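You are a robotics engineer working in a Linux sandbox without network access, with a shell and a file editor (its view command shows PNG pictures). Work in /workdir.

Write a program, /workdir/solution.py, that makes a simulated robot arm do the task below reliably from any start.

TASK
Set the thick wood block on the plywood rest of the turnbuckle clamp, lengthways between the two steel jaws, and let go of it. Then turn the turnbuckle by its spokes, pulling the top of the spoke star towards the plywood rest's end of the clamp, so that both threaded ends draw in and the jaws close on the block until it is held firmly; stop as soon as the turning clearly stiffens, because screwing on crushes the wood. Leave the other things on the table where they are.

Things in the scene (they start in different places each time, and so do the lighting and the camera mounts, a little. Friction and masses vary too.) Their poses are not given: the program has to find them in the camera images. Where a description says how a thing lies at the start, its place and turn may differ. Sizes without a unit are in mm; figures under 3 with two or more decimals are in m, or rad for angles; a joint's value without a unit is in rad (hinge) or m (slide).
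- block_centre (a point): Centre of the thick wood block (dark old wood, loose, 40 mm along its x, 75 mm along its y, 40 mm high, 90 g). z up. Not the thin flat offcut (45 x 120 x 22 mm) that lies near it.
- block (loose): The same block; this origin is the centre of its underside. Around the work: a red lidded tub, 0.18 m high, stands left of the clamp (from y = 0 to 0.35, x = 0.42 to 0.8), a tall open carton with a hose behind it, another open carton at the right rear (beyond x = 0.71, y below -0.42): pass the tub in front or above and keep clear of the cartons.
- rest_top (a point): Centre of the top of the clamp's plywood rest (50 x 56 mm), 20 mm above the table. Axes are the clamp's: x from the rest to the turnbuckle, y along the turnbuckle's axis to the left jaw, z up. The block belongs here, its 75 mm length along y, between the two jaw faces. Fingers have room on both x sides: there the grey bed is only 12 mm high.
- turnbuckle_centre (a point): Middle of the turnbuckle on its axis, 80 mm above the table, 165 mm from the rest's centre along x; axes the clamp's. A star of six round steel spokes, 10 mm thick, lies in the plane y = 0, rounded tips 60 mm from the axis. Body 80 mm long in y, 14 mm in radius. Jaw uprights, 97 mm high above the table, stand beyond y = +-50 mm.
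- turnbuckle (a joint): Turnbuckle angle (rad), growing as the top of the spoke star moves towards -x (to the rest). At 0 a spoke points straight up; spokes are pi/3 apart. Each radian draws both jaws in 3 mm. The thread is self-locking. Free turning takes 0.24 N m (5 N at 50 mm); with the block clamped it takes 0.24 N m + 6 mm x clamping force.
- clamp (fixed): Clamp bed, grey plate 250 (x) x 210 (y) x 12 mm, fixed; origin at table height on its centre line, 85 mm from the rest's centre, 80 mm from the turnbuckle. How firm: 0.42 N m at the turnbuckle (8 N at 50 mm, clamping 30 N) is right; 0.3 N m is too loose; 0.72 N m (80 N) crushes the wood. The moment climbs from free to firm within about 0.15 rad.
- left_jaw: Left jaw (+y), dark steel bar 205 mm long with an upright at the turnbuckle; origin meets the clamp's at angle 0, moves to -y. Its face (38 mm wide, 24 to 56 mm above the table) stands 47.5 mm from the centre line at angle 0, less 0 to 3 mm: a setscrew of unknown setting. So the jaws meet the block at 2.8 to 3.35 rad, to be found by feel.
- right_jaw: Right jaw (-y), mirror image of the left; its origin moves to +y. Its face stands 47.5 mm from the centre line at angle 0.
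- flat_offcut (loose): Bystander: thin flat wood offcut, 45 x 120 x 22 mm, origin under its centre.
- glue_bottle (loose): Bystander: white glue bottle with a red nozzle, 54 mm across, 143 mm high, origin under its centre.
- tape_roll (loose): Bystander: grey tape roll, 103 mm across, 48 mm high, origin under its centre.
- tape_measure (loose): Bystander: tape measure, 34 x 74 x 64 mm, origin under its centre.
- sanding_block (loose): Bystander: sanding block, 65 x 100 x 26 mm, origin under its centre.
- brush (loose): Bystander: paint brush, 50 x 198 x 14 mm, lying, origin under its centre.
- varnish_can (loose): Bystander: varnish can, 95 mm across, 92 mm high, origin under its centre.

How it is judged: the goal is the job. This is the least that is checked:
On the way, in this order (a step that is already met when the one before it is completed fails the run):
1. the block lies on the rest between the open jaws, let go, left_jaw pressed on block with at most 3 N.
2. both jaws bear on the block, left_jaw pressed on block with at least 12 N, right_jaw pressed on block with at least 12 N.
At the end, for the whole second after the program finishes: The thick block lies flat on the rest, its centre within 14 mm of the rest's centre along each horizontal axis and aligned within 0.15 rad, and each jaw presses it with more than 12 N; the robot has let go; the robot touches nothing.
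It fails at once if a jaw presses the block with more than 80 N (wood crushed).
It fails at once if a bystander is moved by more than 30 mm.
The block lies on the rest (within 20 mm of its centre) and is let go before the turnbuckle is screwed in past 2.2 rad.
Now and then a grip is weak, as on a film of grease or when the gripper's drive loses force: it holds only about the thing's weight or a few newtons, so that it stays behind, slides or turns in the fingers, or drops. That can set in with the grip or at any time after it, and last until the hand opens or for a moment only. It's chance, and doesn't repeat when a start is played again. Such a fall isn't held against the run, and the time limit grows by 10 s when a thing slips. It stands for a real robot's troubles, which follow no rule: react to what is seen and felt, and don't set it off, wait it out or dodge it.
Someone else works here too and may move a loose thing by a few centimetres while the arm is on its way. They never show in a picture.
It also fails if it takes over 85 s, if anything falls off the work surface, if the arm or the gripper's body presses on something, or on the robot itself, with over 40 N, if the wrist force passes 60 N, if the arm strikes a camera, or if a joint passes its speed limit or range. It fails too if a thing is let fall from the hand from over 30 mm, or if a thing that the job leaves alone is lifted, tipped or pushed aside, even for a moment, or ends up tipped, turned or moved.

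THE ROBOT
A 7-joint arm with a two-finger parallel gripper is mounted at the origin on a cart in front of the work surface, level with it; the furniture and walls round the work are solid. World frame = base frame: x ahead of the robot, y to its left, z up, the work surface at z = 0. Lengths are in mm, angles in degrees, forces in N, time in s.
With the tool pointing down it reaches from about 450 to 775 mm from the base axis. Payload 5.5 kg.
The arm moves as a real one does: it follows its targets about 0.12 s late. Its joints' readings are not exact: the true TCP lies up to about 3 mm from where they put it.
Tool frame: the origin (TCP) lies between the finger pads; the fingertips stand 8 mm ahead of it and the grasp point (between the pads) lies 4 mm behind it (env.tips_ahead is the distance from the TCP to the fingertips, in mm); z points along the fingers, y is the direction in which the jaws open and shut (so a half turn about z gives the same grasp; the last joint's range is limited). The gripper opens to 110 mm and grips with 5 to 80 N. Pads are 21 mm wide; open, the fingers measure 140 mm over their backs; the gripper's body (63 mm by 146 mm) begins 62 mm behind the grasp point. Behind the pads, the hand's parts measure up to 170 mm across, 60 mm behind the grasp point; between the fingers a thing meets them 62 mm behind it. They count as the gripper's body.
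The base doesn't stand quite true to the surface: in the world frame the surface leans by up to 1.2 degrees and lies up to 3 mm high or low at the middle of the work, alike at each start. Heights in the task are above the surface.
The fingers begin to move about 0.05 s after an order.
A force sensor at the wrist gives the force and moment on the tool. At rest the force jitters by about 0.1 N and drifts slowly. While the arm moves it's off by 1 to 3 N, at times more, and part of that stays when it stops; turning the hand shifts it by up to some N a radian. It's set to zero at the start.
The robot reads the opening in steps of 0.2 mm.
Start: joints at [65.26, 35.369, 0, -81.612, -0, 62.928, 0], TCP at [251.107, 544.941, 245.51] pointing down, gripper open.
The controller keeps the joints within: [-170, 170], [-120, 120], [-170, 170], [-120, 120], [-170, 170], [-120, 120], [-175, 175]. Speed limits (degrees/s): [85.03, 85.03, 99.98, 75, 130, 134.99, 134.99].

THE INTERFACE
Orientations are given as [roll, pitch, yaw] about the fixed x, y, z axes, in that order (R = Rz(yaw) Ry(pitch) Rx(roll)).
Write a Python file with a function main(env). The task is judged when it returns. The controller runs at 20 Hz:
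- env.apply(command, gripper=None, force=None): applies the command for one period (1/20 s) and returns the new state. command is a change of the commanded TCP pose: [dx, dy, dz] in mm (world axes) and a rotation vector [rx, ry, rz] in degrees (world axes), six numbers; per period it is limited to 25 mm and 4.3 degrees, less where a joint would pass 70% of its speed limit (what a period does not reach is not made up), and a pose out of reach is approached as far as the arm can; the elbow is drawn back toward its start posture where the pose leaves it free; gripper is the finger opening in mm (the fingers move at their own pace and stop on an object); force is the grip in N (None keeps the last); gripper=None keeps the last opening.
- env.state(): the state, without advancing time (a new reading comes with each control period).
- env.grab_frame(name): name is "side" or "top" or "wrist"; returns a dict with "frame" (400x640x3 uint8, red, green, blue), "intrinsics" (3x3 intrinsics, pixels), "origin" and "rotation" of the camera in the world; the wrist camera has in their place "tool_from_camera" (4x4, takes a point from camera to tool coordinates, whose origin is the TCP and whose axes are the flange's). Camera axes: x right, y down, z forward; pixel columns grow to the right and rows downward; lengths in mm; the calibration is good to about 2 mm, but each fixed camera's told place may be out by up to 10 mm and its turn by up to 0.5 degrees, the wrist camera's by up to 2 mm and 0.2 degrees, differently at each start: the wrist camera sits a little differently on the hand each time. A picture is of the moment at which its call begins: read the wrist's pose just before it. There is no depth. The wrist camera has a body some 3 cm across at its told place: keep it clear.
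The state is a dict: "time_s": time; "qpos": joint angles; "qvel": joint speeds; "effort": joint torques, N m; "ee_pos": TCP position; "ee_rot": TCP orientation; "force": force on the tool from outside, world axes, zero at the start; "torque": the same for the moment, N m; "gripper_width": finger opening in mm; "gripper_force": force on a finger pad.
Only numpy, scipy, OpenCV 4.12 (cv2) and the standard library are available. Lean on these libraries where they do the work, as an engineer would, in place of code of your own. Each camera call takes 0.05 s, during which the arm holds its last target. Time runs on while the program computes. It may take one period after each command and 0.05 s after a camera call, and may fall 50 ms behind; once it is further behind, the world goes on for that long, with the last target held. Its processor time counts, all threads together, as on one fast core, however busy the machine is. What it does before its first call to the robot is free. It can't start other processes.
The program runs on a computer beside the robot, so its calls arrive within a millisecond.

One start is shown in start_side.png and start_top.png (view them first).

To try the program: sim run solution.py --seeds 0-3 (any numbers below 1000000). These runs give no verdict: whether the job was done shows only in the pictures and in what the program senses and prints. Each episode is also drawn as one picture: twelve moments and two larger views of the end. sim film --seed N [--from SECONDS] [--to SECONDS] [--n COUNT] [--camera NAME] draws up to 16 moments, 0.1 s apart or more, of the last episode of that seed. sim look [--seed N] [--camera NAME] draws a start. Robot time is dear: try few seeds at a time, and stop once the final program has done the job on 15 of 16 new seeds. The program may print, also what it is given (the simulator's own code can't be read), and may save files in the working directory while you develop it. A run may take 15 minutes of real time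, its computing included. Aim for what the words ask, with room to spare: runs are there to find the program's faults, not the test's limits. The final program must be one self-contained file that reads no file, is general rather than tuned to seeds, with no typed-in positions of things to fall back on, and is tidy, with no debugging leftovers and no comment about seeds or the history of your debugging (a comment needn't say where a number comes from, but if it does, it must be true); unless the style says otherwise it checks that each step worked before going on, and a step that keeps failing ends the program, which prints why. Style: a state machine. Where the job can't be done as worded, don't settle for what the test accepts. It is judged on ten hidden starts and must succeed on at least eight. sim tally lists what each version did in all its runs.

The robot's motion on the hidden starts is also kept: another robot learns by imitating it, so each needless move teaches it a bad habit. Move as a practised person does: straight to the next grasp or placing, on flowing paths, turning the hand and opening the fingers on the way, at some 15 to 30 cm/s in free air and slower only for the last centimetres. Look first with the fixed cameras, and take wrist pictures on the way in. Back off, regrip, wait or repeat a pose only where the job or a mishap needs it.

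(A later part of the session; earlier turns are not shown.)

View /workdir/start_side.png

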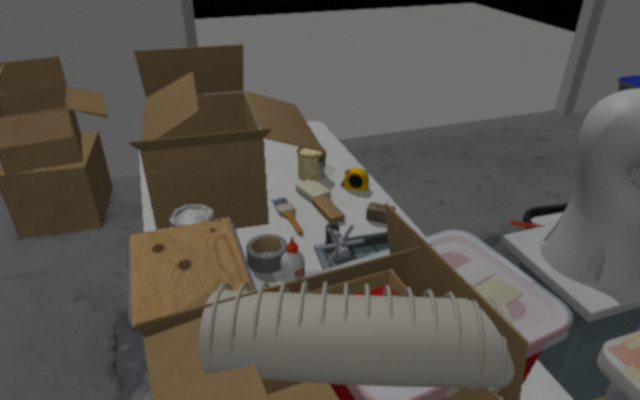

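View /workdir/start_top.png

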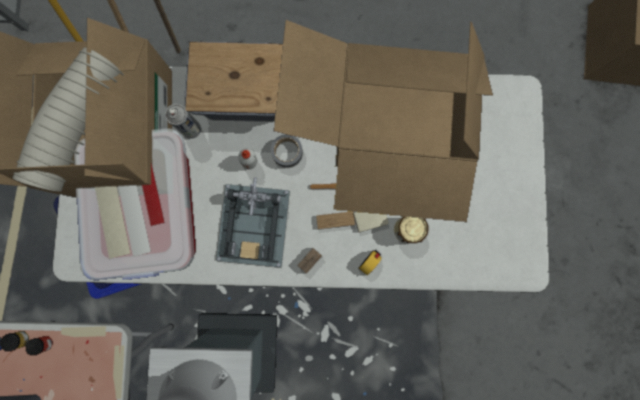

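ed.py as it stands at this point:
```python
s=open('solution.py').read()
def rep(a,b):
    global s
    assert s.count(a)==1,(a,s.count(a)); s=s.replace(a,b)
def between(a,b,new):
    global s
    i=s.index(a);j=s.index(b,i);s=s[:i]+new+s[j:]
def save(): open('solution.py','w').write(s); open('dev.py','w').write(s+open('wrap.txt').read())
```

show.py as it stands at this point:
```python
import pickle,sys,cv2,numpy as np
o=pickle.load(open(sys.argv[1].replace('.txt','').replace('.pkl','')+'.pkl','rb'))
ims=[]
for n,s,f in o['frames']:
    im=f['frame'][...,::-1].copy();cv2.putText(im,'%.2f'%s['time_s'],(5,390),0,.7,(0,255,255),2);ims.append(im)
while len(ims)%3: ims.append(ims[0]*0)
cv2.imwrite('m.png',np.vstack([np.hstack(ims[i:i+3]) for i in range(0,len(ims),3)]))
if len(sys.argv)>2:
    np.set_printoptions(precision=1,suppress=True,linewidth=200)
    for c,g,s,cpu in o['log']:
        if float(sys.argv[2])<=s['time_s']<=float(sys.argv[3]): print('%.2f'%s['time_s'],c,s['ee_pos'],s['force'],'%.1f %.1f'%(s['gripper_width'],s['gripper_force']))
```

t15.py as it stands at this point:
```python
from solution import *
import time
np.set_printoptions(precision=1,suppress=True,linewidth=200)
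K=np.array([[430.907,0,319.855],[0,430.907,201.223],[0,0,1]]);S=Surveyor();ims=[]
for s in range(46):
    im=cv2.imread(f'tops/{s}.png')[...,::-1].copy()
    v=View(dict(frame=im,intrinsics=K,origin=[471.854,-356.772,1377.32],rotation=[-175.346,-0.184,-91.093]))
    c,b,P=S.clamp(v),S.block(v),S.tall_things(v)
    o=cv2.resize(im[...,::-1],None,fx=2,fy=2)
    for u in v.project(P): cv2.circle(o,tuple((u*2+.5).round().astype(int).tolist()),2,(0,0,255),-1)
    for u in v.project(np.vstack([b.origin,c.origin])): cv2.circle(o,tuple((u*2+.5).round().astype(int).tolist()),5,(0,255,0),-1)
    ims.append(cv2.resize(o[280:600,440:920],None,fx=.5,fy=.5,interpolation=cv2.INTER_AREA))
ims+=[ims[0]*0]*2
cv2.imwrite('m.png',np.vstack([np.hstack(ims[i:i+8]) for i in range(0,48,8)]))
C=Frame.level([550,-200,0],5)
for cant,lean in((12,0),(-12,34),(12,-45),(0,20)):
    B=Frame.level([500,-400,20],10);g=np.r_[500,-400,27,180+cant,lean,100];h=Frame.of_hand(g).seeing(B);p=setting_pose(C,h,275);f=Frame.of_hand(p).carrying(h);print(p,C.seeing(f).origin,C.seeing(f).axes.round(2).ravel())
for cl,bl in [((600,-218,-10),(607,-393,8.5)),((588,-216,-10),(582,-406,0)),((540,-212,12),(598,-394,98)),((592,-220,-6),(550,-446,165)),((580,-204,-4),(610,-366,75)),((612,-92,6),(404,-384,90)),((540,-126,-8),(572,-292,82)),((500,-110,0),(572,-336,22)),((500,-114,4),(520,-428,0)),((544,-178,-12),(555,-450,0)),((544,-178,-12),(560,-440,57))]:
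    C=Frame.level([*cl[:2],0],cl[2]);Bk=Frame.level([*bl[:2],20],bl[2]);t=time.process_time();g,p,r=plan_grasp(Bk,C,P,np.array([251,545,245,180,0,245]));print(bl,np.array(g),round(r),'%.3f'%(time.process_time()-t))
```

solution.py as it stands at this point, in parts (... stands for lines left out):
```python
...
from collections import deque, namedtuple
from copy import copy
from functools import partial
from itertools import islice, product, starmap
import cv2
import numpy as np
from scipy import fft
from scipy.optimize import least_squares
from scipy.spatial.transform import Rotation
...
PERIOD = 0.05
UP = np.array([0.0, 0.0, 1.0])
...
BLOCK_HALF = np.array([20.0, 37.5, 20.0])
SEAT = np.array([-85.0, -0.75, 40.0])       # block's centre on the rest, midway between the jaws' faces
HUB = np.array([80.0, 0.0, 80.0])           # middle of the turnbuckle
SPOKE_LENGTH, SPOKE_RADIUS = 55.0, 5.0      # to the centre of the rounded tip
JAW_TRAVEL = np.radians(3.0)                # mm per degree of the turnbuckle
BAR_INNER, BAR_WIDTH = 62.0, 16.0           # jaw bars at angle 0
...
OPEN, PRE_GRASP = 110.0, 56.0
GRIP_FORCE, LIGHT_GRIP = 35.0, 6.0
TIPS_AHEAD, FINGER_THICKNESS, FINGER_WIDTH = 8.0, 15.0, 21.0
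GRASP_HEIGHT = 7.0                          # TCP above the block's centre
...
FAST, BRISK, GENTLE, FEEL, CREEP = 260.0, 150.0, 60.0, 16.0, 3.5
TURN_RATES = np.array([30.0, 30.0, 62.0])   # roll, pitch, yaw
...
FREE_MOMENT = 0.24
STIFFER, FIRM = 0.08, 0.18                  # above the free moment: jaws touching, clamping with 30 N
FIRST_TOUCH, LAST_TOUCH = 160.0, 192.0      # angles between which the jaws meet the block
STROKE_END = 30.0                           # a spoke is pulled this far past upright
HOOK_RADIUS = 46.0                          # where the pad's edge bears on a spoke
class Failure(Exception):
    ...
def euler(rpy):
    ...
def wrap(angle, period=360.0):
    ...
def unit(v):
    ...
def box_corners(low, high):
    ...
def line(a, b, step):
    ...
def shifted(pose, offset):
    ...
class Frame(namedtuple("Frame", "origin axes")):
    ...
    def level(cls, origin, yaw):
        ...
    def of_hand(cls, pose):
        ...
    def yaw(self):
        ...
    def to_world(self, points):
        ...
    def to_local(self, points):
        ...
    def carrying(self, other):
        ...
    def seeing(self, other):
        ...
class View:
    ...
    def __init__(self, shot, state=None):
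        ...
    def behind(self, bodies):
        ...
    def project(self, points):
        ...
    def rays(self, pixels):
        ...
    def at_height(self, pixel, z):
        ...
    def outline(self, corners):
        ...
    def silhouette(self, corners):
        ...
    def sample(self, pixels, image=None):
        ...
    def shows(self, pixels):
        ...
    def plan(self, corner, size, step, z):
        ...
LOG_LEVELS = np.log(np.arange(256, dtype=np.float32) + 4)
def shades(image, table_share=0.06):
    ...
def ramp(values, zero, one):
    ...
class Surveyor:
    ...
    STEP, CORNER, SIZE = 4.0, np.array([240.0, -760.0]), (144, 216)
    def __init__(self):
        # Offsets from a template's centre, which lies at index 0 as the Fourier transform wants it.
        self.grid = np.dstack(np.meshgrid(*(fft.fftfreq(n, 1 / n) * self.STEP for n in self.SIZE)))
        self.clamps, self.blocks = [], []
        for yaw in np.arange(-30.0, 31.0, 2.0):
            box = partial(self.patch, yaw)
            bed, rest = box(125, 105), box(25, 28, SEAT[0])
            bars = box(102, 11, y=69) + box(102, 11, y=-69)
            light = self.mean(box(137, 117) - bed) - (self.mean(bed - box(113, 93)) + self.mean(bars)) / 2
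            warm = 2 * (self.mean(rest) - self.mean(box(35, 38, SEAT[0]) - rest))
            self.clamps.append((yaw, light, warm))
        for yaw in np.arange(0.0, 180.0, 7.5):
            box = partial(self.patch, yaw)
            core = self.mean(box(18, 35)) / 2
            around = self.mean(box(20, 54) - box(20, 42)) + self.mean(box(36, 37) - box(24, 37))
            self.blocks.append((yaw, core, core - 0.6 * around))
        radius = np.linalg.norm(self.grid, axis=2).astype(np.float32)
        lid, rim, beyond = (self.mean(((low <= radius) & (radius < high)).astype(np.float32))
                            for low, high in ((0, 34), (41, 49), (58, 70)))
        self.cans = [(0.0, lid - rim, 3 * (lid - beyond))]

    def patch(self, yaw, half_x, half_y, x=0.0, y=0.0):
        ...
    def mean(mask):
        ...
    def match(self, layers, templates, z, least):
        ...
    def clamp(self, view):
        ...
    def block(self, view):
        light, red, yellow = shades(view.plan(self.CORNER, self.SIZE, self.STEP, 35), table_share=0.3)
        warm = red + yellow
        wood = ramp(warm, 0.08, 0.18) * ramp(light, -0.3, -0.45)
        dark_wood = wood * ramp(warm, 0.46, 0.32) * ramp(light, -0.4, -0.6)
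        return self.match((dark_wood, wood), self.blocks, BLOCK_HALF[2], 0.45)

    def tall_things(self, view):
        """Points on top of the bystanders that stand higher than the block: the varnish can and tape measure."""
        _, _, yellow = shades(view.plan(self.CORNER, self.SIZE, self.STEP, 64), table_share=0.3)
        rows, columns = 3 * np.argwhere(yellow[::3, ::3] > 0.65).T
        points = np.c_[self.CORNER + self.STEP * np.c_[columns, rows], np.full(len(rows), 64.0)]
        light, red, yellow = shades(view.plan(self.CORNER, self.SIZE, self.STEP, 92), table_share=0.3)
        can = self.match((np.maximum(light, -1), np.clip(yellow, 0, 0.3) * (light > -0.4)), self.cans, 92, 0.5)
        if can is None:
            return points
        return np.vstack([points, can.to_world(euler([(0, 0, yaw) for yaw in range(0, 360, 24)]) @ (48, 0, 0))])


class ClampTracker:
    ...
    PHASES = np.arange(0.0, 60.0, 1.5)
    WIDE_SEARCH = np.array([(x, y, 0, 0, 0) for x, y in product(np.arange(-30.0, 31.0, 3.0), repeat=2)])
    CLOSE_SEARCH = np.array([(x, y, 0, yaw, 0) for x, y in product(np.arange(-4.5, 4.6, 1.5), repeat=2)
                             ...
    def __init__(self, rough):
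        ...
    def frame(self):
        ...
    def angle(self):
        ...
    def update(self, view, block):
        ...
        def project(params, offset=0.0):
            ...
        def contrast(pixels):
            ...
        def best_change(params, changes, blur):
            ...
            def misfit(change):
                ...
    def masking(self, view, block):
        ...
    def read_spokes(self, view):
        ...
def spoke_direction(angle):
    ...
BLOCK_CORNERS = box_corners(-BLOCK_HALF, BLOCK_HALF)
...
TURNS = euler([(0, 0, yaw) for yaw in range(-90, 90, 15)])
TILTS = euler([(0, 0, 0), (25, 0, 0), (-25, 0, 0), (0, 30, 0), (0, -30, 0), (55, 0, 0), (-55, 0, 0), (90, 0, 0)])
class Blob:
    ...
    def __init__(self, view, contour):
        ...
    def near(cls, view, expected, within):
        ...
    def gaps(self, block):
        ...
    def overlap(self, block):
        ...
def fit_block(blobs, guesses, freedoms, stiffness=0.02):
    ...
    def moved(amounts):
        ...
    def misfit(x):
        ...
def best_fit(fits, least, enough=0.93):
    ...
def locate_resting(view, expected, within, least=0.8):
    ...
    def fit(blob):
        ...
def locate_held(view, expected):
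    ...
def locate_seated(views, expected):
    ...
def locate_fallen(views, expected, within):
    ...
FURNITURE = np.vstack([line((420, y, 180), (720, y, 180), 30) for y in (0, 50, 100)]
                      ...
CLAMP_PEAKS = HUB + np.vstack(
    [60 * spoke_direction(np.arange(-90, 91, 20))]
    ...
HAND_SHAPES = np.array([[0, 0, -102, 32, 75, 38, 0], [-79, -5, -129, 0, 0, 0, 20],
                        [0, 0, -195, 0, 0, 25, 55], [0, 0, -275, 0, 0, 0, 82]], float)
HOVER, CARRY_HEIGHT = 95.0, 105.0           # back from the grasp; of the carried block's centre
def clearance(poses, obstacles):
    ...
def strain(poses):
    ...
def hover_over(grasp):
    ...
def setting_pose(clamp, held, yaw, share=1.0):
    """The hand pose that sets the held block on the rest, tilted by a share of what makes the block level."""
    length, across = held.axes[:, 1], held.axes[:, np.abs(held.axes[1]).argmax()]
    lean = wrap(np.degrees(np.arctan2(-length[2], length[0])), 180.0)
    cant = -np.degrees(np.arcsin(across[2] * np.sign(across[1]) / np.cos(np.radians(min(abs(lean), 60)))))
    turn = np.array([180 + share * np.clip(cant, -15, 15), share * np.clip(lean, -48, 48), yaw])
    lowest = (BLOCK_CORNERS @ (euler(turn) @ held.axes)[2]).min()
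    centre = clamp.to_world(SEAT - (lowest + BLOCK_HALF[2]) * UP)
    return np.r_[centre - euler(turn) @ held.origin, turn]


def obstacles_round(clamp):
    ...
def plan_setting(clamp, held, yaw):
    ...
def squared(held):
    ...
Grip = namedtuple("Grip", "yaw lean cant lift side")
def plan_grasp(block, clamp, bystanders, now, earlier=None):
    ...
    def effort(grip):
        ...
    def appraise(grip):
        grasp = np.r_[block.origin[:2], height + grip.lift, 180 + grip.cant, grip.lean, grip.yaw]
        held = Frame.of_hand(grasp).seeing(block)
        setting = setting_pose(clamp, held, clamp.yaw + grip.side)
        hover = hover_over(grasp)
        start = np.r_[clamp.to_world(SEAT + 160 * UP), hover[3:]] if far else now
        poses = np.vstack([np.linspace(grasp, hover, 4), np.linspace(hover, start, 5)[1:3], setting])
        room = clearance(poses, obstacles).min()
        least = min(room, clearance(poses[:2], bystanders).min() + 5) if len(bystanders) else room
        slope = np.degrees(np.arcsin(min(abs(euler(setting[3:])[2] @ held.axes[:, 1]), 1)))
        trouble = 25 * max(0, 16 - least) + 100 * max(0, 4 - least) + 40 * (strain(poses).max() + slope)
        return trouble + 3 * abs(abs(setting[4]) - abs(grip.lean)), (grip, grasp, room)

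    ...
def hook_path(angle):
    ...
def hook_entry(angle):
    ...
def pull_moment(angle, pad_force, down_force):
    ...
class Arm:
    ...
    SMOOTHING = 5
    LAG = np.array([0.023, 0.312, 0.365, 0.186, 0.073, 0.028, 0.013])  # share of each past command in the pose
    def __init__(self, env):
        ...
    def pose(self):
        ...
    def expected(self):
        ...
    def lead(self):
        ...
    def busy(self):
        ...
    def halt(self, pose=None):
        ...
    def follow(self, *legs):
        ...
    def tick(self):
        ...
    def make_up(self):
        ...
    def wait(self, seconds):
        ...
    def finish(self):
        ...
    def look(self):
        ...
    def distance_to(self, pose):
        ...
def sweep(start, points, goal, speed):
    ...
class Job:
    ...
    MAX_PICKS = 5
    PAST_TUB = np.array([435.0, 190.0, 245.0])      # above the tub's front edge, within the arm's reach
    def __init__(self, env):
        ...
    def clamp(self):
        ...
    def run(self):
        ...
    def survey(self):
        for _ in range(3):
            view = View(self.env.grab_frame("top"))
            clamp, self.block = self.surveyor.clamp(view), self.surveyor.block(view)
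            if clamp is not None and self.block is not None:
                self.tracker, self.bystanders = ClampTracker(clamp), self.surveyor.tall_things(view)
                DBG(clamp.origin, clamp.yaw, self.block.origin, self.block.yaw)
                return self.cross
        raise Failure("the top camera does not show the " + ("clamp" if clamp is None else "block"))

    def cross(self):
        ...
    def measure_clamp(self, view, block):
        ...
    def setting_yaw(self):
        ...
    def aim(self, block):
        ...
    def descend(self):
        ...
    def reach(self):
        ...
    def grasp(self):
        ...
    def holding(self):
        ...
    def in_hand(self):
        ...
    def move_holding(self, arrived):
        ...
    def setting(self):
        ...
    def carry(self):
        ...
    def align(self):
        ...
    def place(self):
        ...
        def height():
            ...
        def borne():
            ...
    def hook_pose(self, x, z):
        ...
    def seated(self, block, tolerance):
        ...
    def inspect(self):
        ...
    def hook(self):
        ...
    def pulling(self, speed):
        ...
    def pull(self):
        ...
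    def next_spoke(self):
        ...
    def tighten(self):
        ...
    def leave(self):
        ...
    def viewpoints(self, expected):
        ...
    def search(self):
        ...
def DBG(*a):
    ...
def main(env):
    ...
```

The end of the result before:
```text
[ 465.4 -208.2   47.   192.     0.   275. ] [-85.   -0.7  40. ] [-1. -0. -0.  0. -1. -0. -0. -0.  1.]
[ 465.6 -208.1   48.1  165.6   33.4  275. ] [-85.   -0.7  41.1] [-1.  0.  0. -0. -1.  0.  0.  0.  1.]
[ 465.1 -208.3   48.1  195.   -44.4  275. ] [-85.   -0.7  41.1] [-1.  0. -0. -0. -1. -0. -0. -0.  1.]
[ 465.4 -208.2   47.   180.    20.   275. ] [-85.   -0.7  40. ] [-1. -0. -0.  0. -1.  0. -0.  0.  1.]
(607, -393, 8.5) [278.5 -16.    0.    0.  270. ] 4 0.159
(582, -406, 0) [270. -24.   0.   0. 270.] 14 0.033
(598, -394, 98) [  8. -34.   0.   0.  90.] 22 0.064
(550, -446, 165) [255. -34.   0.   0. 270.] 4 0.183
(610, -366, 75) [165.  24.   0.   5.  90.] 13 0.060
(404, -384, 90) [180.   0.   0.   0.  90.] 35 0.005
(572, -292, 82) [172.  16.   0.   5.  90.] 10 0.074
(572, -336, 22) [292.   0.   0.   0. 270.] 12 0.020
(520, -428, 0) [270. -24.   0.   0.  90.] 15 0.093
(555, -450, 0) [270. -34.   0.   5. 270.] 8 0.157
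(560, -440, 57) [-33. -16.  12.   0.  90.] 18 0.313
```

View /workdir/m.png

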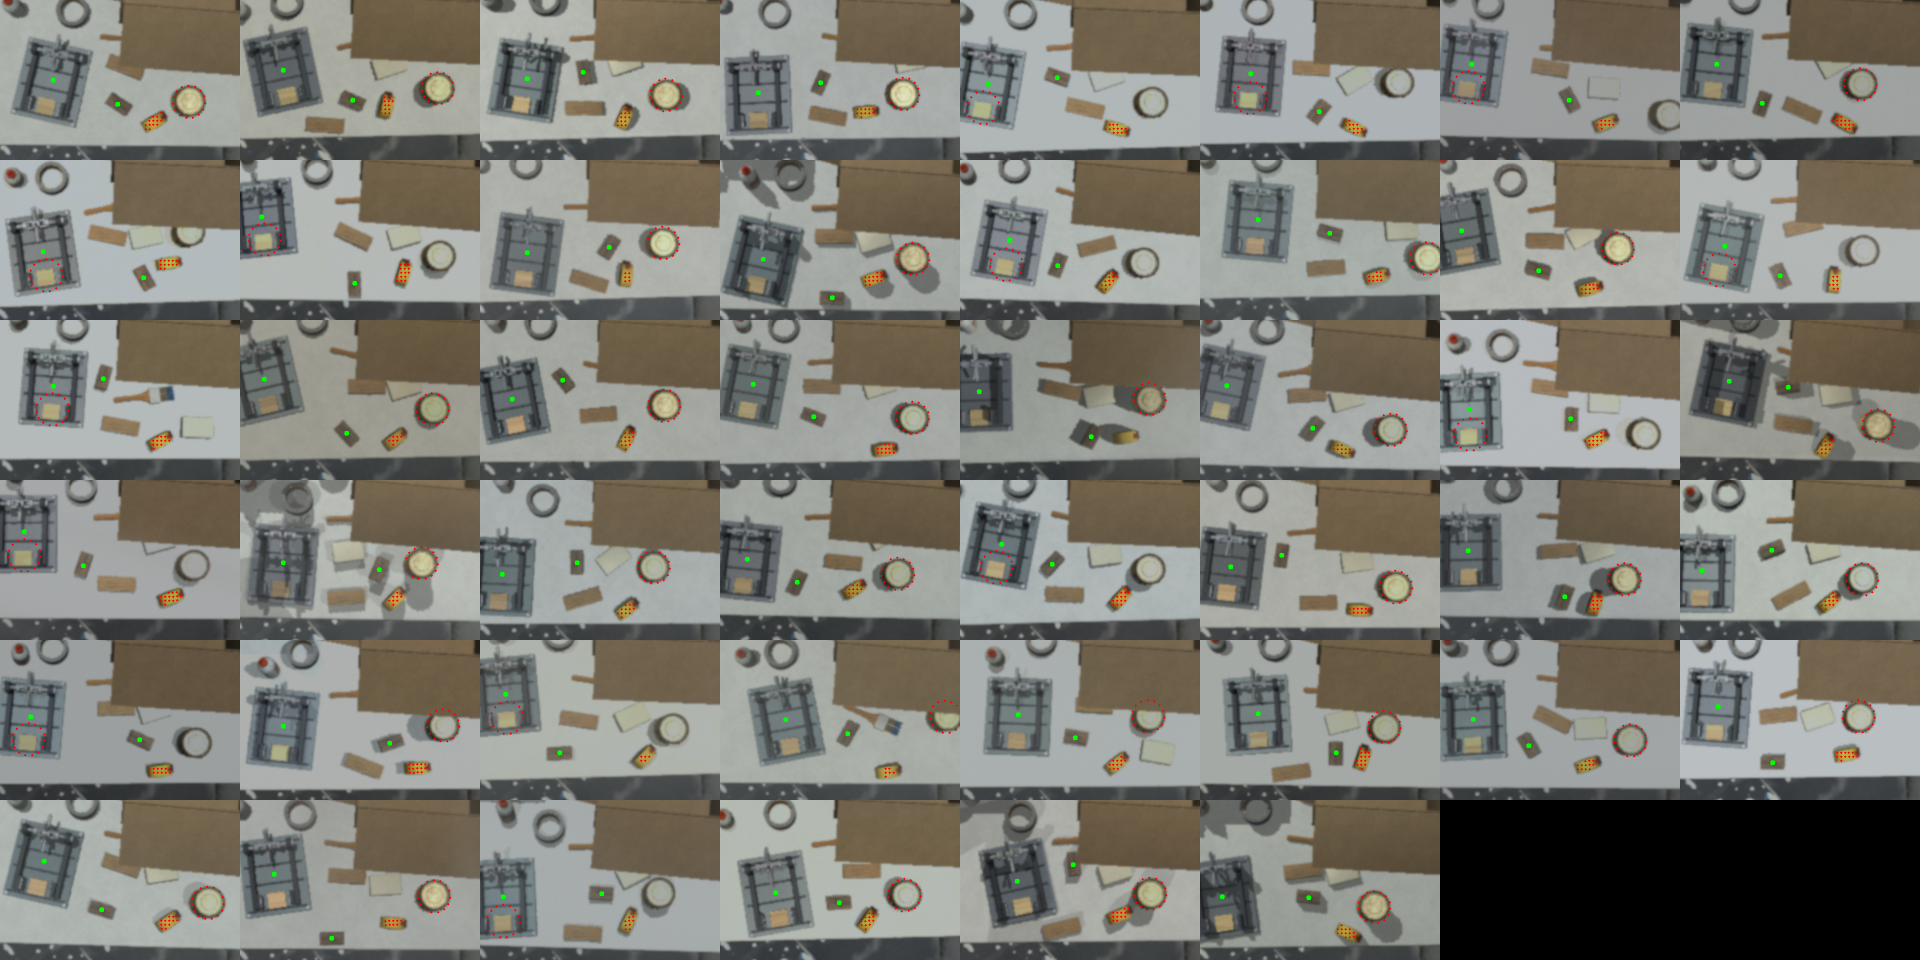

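```bash
cd /workdir; python3 - <<'E'
from ed import *
rep('def tall_things(self, view):','def tall_things(self, view, clamp):')
rep('tall_things(view)','tall_things(view, clamp)')
rep('> 0.65).T','> 0.52).T')
between('        light, red, yellow = shades(view.plan(self.CORNER, self.SIZE, self.STEP, 92)','        if can is None','''        light, _, _ = shades(view.plan(self.CORNER, self.SIZE, self.STEP, 92), table_share=0.3)
        light[int((clamp.origin[1] - 150 - self.CORNER[1]) / self.STEP):] = 0      # only beside the clamp
        can = self.match([np.maximum(light, -1)], self.cans, 92, 0.3)
''')
rep('(0.0, lid - rim, 3 * (lid - beyond))','(0.0, 0.7 * lid + 0.3 * beyond - rim)')
rep(' * np.sign(across[1]) / np.cos(np.radians(min(abs(lean), 60)))))',' * np.sign(across[1])))')
rep('100 * max(0, 4 - least)','60 * max(0, 8 - least)')
save()
E
sed -i 's/S.tall_things(v)/S.tall_things(v,S.clamp(v))/' t15.py; python3 t15.py
cat > inj.py <<'E'
import sys
mode=sys.argv[1]
cond={'lift':"z>33",'table':"z>95",'mid':"z>100 and y>s.y0+90",'clamp':"z>95 and s.job.clamp.to_local(s.s['ee_pos'])[1]>-75",'none':'False'}[mode]
extra=sys.argv[2] if len(sys.argv)>2 else ''
open('devi.py','w').write(open('dev.py').read()+f'''
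_init=Job.__init__
def init(self,env): _init(self,env); env.job=self
Job.__init__=init
def INJECT(s,g):
    if g==0 and s.n==0: s.n=1; s.y0=s.s['ee_pos'][1]
    x,y,z=s.s['ee_pos']
    if s.n==1 and ({cond}): s.n=2; DBG('INJECT',s.s['ee_pos'])
    if 2<=s.n<7:
        s.n+=1
        return 46. if g==0 else g
    return g
{extra}
''')
E
python3 inj.py lift; sim run devi.py --seeds 3;python3 inj.py table; sim run devi.py --seeds 4; python3 inj.py clamp; sim run devi.py --seeds 5
```

View /workdir/m.png

```text
[ 465.4 -208.2   47.   192.     0.   275. ] [-85.   -0.7  40. ] [-1. -0. -0.  0. -1. -0. -0. -0.  1.]
[ 465.4 -208.1   47.4  168.    33.4  275. ] [-85.   -0.7  40.4] [-1. -0. -0.  0. -1.  0. -0.  0.  1.]
[ 465.4 -208.2   47.4  192.   -44.4  275. ] [-85.   -0.7  40.4] [-1. -0. -0.  0. -1. -0.  0. -0.  1.]
[ 465.4 -208.2   47.   180.    20.   275. ] [-85.   -0.7  40. ] [-1. -0. -0.  0. -1.  0. -0.  0.  1.]
(607, -393, 8.5) [278.5 -16.    0.    0.  270. ] 4 0.310
(582, -406, 0) [270. -24.   0.   0. 270.] 14 0.041
(598, -394, 98) [  8. -34.   0.   0.  90.] 22 0.073
(550, -446, 165) [255. -34.  12.   0. 270.] 21 0.206
(610, -366, 75) [165.  24.   0.   5.  90.] 13 0.066
(404, -384, 90) [180.   0.   0.   0.  90.] 35 0.005
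(572, -292, 82) [172.  16.   0.   5.  90.] 10 0.080
(572, -336, 22) [292.   0.   0.   0. 270.] 12 0.022
(520, -428, 0) [270. -24.   0.   0.  90.] 15 0.097
(555, -450, 0) [270. -34.   0.   5. 270.] 8 0.130
(560, -440, 57) [-33. -16.  12.   0.  90.] 18 0.204
seed 3: ran (21.8 s, 0.05 s of it while the program computed)
  peaks (forces smoothed over 0.04 s; joint_speed as a share of its limit): {'wrist_N': 10.17, 'joint_speed': 0.56}; upsets: ['block was moved 25 mm at 3.1 s']
  printed:
    Block clamped; the turnbuckle stands at 177 degrees.
    d/r_9222254662 T=20.4 slow: [(0.1, 92), (3.8, 98), (4.05, 72), (4.45, 104), (12.4, 109)]
    0.00 [ 500. -164.    0.] 2.0 [ 532. -368.   20.] 67.5
    0.00 plan [ 532.  -368.    27.   180.    16.   157.5] 90 14
    3.30 clamp True ([260, 231, 88, 110], array([ 503. , -157.2,   -0.1,    1.6,    3.9])) 13.5 74 [74.]
    3.80 plan [ 520.9 -339.4   26.9  180.    16.   155.4] 90 29
    4.05 plan [ 521.3 -339.1   26.9  180.    16.   155.7] 90 29
    4.45 plan [ 521.2 -339.    26.9  180.    16.   155.5] 90 29
    5.50 grip 39.93 35.003183484077454 [-2.66  0.35  8.28]
    5.70 INJECT [ 519.31 -338.09   33.35]
    6.35 plan [ 513.4 -341.1   26.9  180.     8.   153.8] 90 23
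    7.00 plan [ 512.9 -340.6   26.9  180.     8.   154. ] 90 24
    8.05 grip 39.93 35.002241134643555 [-2.15  0.26  7.42]
    9.85 clamp True ([154, 121, 49, 49], array([ 503.5, -158.5,    0.8,    1.6,    3.9])) 12.0 72 [74. 74.]
    9.85 setting [ 418.4 -161.2   46.7  180.     8.    91.6] [0.4 0.2 5.9]
    10.80 placed [-0.1  0.   0.4  0.  -0.   0. ] [-0.61  0.7  10.32]
    12.35 clamp True ([202, 150, 62, 70], array([ 502.6, -157.5,   -0.1,    1.6,    3.5])) 12.0 72 [74. 74. 66.]
    12.35 seat [ 1.5 -1.   2.3] 0.2 -0.02
    20.40 seat [1.3 1.4 0.9] 0.2 0.0
seed 3 drawn, picture: /workdir/pics/film_18_3.png
1 run
seed 4: ran (23.33 s, 0.18 s of it while the program computed)
  peaks (forces smoothed over 0.04 s; joint_speed as a share of its limit): {'wrist_N': 11.85, 'joint_speed': 0.61}
  printed:
    Block clamped; the turnbuckle stands at 179 degrees.
    d/r_9222325062 T=22.0 slow: [(3.15, 120), (3.75, 96), (4.55, 368), (10.38, 496), (13.58, 66)]
    0.00 [ 560. -140.    0.] -12.0 [ 572. -360.   20.] 157.5
    0.00 plan [ 572.  -360.    27.   180.   -16.   247.5] 270 14
    3.20 clamp True ([260, 220, 84, 109], array([ 569.9, -140.7,   -2.6,  -10.7,    2.5])) 43.5 44 [47.]
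    3.75 plan [ 582.5 -366.6   24.4  180.   -16.   250. ] 270 19
    4.15 plan [ 582.3 -365.3   24.4  180.   -16.   249.2] 270 19
    4.55 plan [ 582.1 -365.7   24.4  180.   -16.   249.1] 270 19
    5.60 grip 39.93 34.98559355735779 [-0.42  2.46  6.  ]
    6.25 INJECT [ 579.71 -327.22   99.02]
    6.90 plan [ 498.8 -280.8   24.4  180.     0.   233.8] 270 29
    7.05 plan [ 498.7 -280.7   24.4  180.     0.   233.5] 270 29
    7.90 plan [ 499.3 -280.    24.4  180.     0.   232.7] 270 29
    8.90 grip 39.93 34.98504459857941 [-2.85  1.81 11.82]
    10.48 clamp True ([184, 155, 64, 75], array([ 570. , -140.6,   -1.9,  -10.7,    2.5])) 43.5 44 [47. 47.]
    10.48 setting [ 487.3 -122.6   53.4  180.   -20.2  259.3] [-0.2  0.4  9.5]
    12.03 placed [-0.  -0.   0.9 -0.  -0.   0. ] [ 0.67 -0.26  3.87]
    13.53 clamp True ([204, 162, 62, 81], array([ 569.4, -139.7,   -2.3,  -11. ,    2.5])) 45.0 45 [47. 47. 48.]
    13.53 seat [ 0.7 -0.4  0.8] 0.5 -0.02
    21.98 seat [ 0.2 -3.9  0.3] 0.1 0.0
seed 4 drawn, picture: /workdir/pics/film_19_4.png
1 run
seed 5: stopped at 7.47 s: the force at the wrist passed 60 N (7.47 s, 0.07 s of it while the program computed)
  peaks (forces smoothed over 0.04 s; joint_speed as a share of its limit): {'wrist_N': 61.67, 'joint_speed': 0.59}
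  printed:
    rm.tick()
        ~~~~~~~~^^
      File "/workdir/devi.py", line 738, in tick
        self.state = self.env.apply(share * step, gripper=self.opening, force=self.squeeze)
                     ~~~~~~~~~~~~~~^^^^^^^^^^^^^^^^^^^^^^^^^^^^^^^^^^^^^^^^^^^^^^^^^^^^^^^^
      File "/workdir/devi.py", line 1167, in apply
        s.s = s.env.apply(c, gripper=gripper, force=force); s.log.append((np.array(c), gripper, s.s, cpu)); s.cpu=_t.process_time(); return s.s
              ~~~~~~~~~~~^^^^^^^^^^^^^^^^^^^^^^^^^^^^^^^^^
    Over: ended
    
    d/r_9222369440 T=7.3 slow: [(3.45, 92), (4.05, 104), (4.8, 128)]
    0.00 [ 572. -208.    0.] -6.000000000000001 [ 448. -424.   20.] 52.50000000000001
    0.00 plan [ 448.  -424.    27.   180.     0.   142.5] 90 35
    3.50 clamp True ([245, 224, 84, 111], array([ 577.8, -208.5,   -1.5,   -6. ,    3.1])) 58.5 58 [60.]
    4.05 plan [ 449.7 -428.8   25.5  180.     0.   141.2] 90 35
    4.40 plan [ 449.8 -428.1   25.5  180.     0.   140.7] 90 35
    4.80 plan [ 449.6 -427.7   25.5  180.     0.   140.6] 90 35
    5.85 grip 39.93 34.963865876197815 [ 1.17 -0.12  7.18]
    7.05 INJECT [ 480.52 -267.98  110.62]
seed 5 drawn, picture: /workdir/pics/film_20_5.png
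1 run
```

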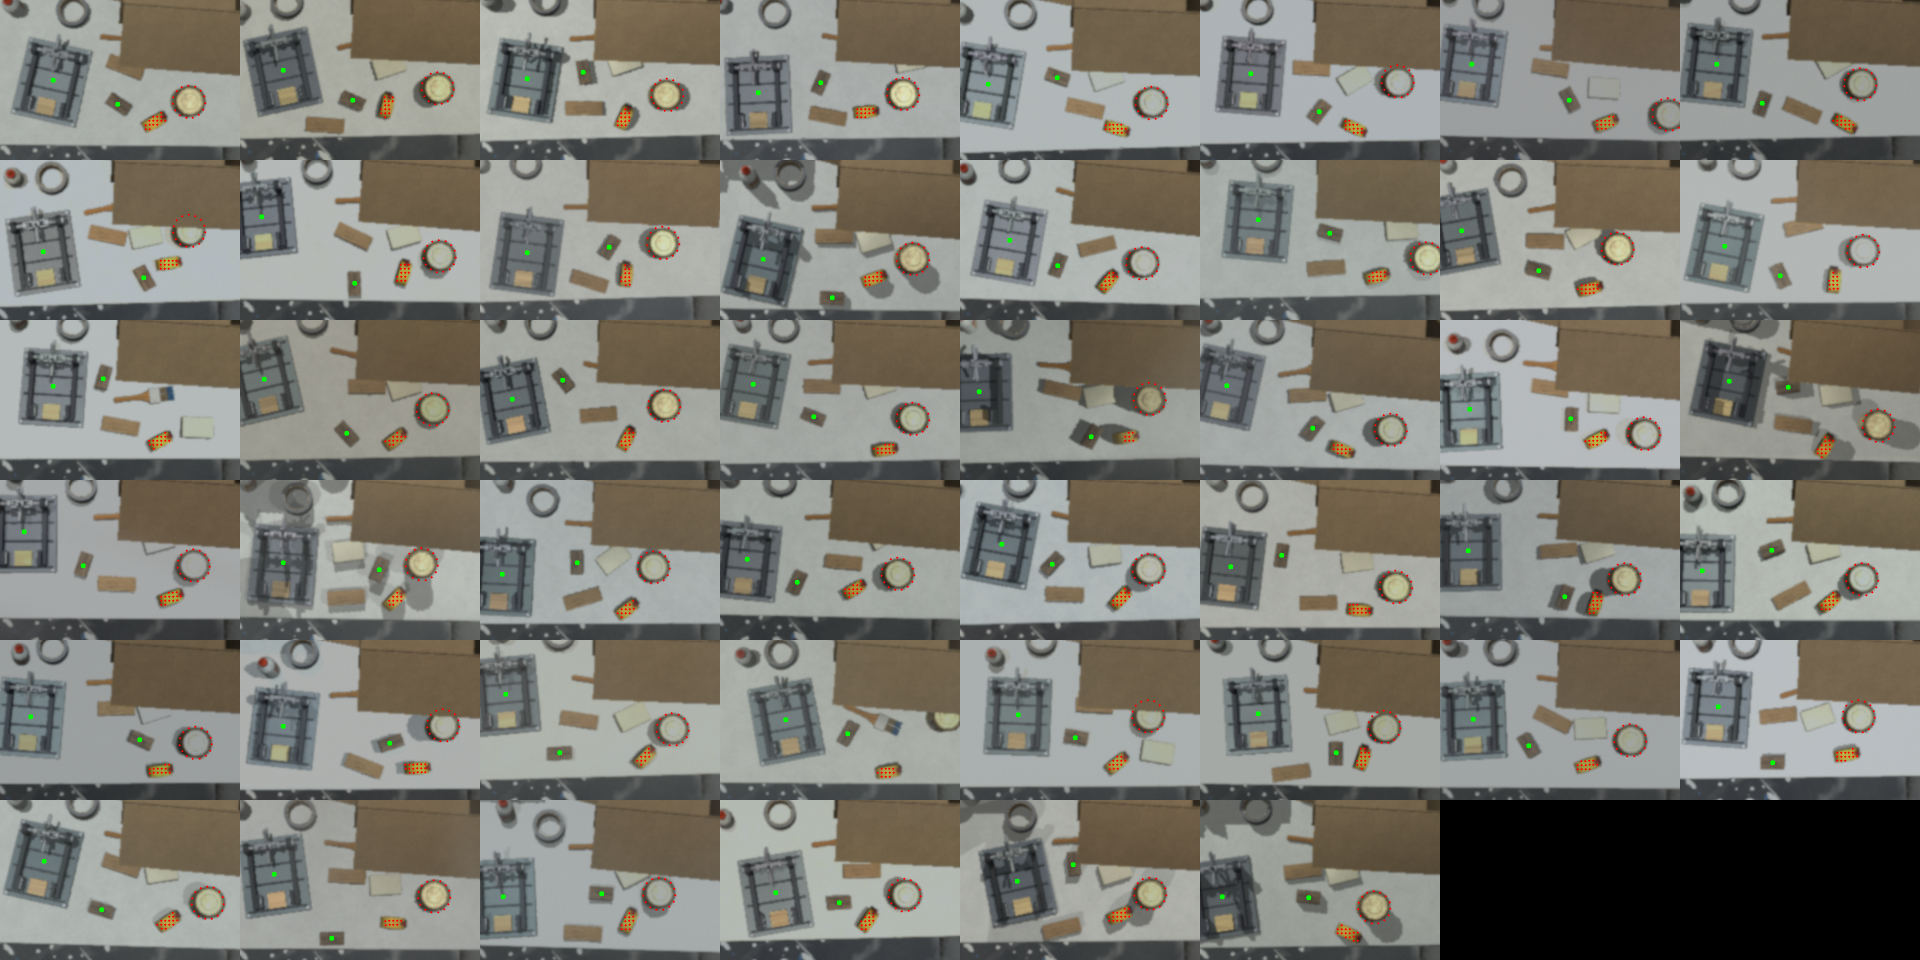

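```bash
cd /workdir; python3 show.py d/r_9222369440 6.9 7.5; grep -E 'fit|STATE' d/r_9222325062.txt | head -40; python3 show.py d/r_9222325062 8.7 10.4; sim film --seed 5 --from 7.0 --to 7.5 --n 6 --camera wrist
```

View /workdir/m.png

```text
6.90 [ 2.4 12.6  0.   0.   0.  -3.1] [ 473.3 -305.7  110.6] [ 2.3 -2.2 -2.3] 39.9 34.9
6.95 [ 2.4 12.6  0.   0.   0.  -3.1] [ 475.7 -293.2  110.6] [ 2.4 -1.9 -2.3] 39.9 34.9
7.00 [ 2.4 12.6  0.   0.   0.  -3.1] [ 478.1 -280.6  110.6] [ 2.9 -2.4 -1. ] 39.9 34.9
7.05 [ 2.4 12.6  0.   0.   0.  -3.1] [ 480.5 -268.   110.6] [ 2.2 -2.5 -0.6] 39.9 34.9
7.10 [ 2.4 12.6  0.   0.   0.  -3.1] [ 482.9 -255.4  110.6] [ 1.  -3.  -0.8] 39.9 34.9
7.15 [ 2.  10.7 -0.5  0.  -0.  -2.6] [ 485.3 -242.9  110.6] [ 0.5 -1.8  0.6] 43.6 0.0
7.20 [ 1.6  8.2 -1.1  0.  -0.  -2. ] [ 487.6 -231.   110.4] [0.8 0.2 1.1] 45.3 0.6
7.25 [ 1.1  5.7 -1.7  0.  -0.  -1.4] [ 489.6 -220.6  109.9] [ 2.5 -1.6  1.6] 45.7 0.1
7.30 [ 0.6  3.1 -2.3  0.  -0.  -0.8] [ 491.1 -212.3  108.9] [ 1.9 -0.7  1. ] 46.0 0.0
7.35 [ 0.1  0.6 -2.4  0.  -0.  -0.2] [ 492.2 -206.4  107.3] [ 2.1 -0.4  0.8] 46.0 0.1
0.00 STATE survey
0.00 STATE cross
3.20 STATE reach
3.65 fit 3 [ 582.5 -366.6   17.4] 160.0 [0. 0. 1.] 0.915
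3.65 fit 3 [ 581.8 -374.2   17.4] 163.2 [0. 0. 1.] 0.769
4.05 fit 3 [ 582.3 -365.3   17.4] 159.2 [0. 0. 1.] 0.951
4.45 fit 3 [ 582.1 -365.7   17.4] 159.1 [0. 0. 1.] 0.966
4.55 STATE grasp
5.60 STATE carry
6.65 STATE search
6.90 fit 3 [ 498.6 -280.2   17.4] 146.2 [0. 0. 1.] 0.699
6.90 fit 3 [ 502.2 -285.4   17.4] 156.5 [0. 0. 1.] 0.408
6.90 fit 3 [ 470.1 -352.2   17.4] 164.5 [0. 0. 1.] 0.323
6.90 fit 3 [ 501.2 -278.1   17.4] 153.2 [0. 0. 1.] 0.545
6.90 fit 3 [ 498.8 -280.8   17.4] 143.8 [0. 0. 1.] 0.944
6.90 STATE reach
6.95 fit 3 [ 498.7 -280.7   17.4] 143.5 [0. 0. 1.] 0.94
7.80 fit 3 [ 499.3 -280.    17.4] 142.7 [0. 0. 1.] 0.978
7.90 STATE grasp
8.90 STATE carry
10.10 STATE align
10.10 fit 3 [ 484.6 -136.5   74.9] 168.2 [ 0. -0.  1.] 0.916
10.10 fit 3 [ 478.9 -155.5   50. ] 168.2 [ 0. -0.  1.] 0.823
10.10 fit 3 [ 486.4 -132.    80.2] 168.2 [ 0. -0.  1.] 0.909
10.10 fit 4 [ 489.2 -118.7   98.4] 168.2 [ 0. -1. -0.] 0.96
10.10 fit 4 [ 486.  -132.6   77.8] 168.2 [0.   0.25 0.97] 0.932
10.10 fit 4 [ 486.6 -131.3   96.7] 168.2 [ 0.   -0.51  0.86] 0.971
10.10 fit 4 [ 484.5 -136.7   80.4] 168.2 [0.   0.66 0.75] 0.903
10.10 fit 4 [ 486.6 -131.3   96.7] 168.2 [ 0.   -0.51  0.86] 0.971
10.10 fit 4 [ 489.9 -116.8  102.7] 168.2 [ 0.    1.   -0.05] 0.946
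10.10 fit 4 [ 485.6 -138.9   94.2] 168.2 [ 0.   -0.65  0.76] 0.956
10.10 fit 4 [ 481.7 -151.    54.7] 168.2 [0.   0.3  0.95] 0.861
10.10 fit 4 [ 485.6 -138.9   94.2] 168.2 [ 0.   -0.65  0.76] 0.956
10.10 fit 4 [ 481.2 -152.    53.2] 168.2 [0.   0.29 0.96] 0.864
10.10 fit 4 [ 492.3 -127.3  113.2] 168.2 [ 0.   -0.81  0.58] 0.892
10.10 fit 4 [ 486.6 -124.1   96.3] 168.2 [ 0.    0.98 -0.22] 0.924
10.10 fit 4 [ 489.4 -118.6   95.2] 168.2 [ 0.   -0.99 -0.13] 0.928
10.10 fit 4 [ 486.5 -131.6   86.7] 168.2 [ 0.   -0.3   0.95] 0.929
10.10 fit 4 [ 486.7 -130.8   94. ] 168.2 [ 0.   -0.44  0.9 ] 0.943
10.10 fit 4 [ 486.6 -131.7   86.5] 168.2 [0.   0.65 0.76] 0.898
8.70 [ 0.   0.  -1.2  0.   0.   0. ] [ 499.3 -280.    28.5] [-0.   0.5 -0.7] 55.9 0.0
8.75 [ 0.   0.  -0.6  0.   0.   0. ] [ 499.2 -280.    26.7] [-0.1  0.6 -0.9] 55.9 0.0
8.80 [0. 0. 0. 0. 0. 0.] [ 499.2 -280.    25.5] [ 0.2  0.5 -0.4] 55.9 0.0
8.85 [0. 0. 0. 0. 0. 0.] [ 499.2 -280.    24.8] [-0.3  0.5 -0.3] 46.9 0.0
8.90 [0. 0. 0. 0. 0. 0.] [ 499.3 -280.    24.6] [-2.8  1.8 11.8] 39.9 35.0
8.95 [0. 0. 2. 0. 0. 0.] [ 499.2 -280.    24.7] [-1.1  0.9  3. ] 39.9 35.0
9.00 [0. 0. 4. 0. 0. 0.] [ 499.2 -280.    25.2] [ 0.1  0.3 -2.8] 39.9 35.0
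9.05 [0. 0. 6. 0. 0. 0.] [ 499.1 -279.9   27.3] [-0.8  0.7 -2.4] 39.9 35.0
9.10 [0. 0. 8. 0. 0. 0.] [ 499.1 -279.9   31.1] [ 0.2  0.3 -2.2] 39.9 35.0
9.15 [ 0.  0. 10.  0.  0.  0.] [ 499.1 -279.9   36.9] [ 0.1  0.4 -2.2] 39.9 35.0
9.20 [ 0.  0. 10.  0.  0.  0.] [ 499.1 -280.    44.6] [-0.6  1.  -1.6] 39.9 35.0
9.25 [-0.  0. 10. -0.  0.  0.] [ 499.2 -280.    53.6] [ 0.5 -0.1 -2.1] 39.9 35.0
9.30 [-0.2  2.3  9.1 -0.   0.   0.4] [ 499.3 -279.9   63.2] [ 0.6 -0.1 -0.9] 39.9 35.0
9.35 [-0.4  4.6  8.3 -0.   0.   0.9] [ 499.3 -279.1   72.8] [-0.2 -1.2  0.3] 39.9 35.0
9.40 [-0.6  7.1  7.1 -0.   0.   1.3] [ 499.1 -276.7   81.8] [-0.3 -1.6 -0.2] 39.9 35.0
9.45 [-0.8  9.7  5.1 -0.   0.   1.7] [ 498.7 -272.2   90. ] [ 0.4 -2.   0.5] 39.9 35.0
9.50 [-1.  12.2  3.1 -0.   0.   2.2] [ 498.2 -265.3   96.9] [ 0.2 -2.8  0.6] 39.9 35.0
9.55 [-1.1 12.5  1.9 -0.   0.   2.2] [ 497.5 -256.   102. ] [ 1.  -1.5  1.9] 39.9 35.0
9.60 [-1.1 12.8  0.8 -0.   0.   2.2] [ 496.6 -244.9  105.6] [-0.  -0.6  0.8] 39.9 35.0
9.65 [-1.1 13.   0.  -0.   0.   2.2] [ 495.6 -232.8  107.7] [-0.  -1.2  0.8] 39.9 35.0
9.70 [-1.1 13.   0.  -0.   0.   2.2] [ 494.6 -220.2  108.8] [-0.2 -0.5  0.5] 39.9 35.0
9.75 [-1.1 13.   0.  -0.   0.   2.2] [ 493.5 -207.4  109.3] [ 0.2 -0.1  0.5] 39.9 35.0
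9.80 [-1.1 13.   0.  -0.   0.   2.2] [ 492.4 -194.5  109.5] [ 0.5 -1.4  0.2] 39.9 35.0
9.85 [-1.1 13.   0.  -0.   0.   2.2] [ 491.3 -181.5  109.5] [-0.2 -1.5 -0.4] 39.9 35.0
9.90 [-0.9 10.9 -0.5 -0.   0.   1.8] [ 490.2 -168.6  109.6] [-1.8  0.  -0.3] 39.9 35.0
9.95 [-0.7  8.3 -1.1 -0.   0.   1.4] [ 489.2 -156.4  109.4] [-0.3  0.2 -0.3] 39.9 35.0
10.00 [-0.5  5.7 -1.7 -0.   0.   1. ] [ 488.3 -145.9  108.8] [-0.2  1.2  0.4] 39.9 35.0
10.05 [-0.3  3.1 -2.3 -0.   0.   0.5] [ 487.5 -137.5  107.8] [-1.3  2.  -0.5] 39.9 35.0
10.10 [-0.   0.5 -2.4 -0.   0.   0.1] [ 487.  -131.6  106.2] [-0.3  2.6 -0.8] 39.9 35.0
10.38 [ 0.   0.  -1.9  0.   0.   0. ] [ 486.3 -125.6  101.6] [ 0.4 -0.4  0. ] 39.9 35.0
picture: /workdir/pics/part_0_5.png
```

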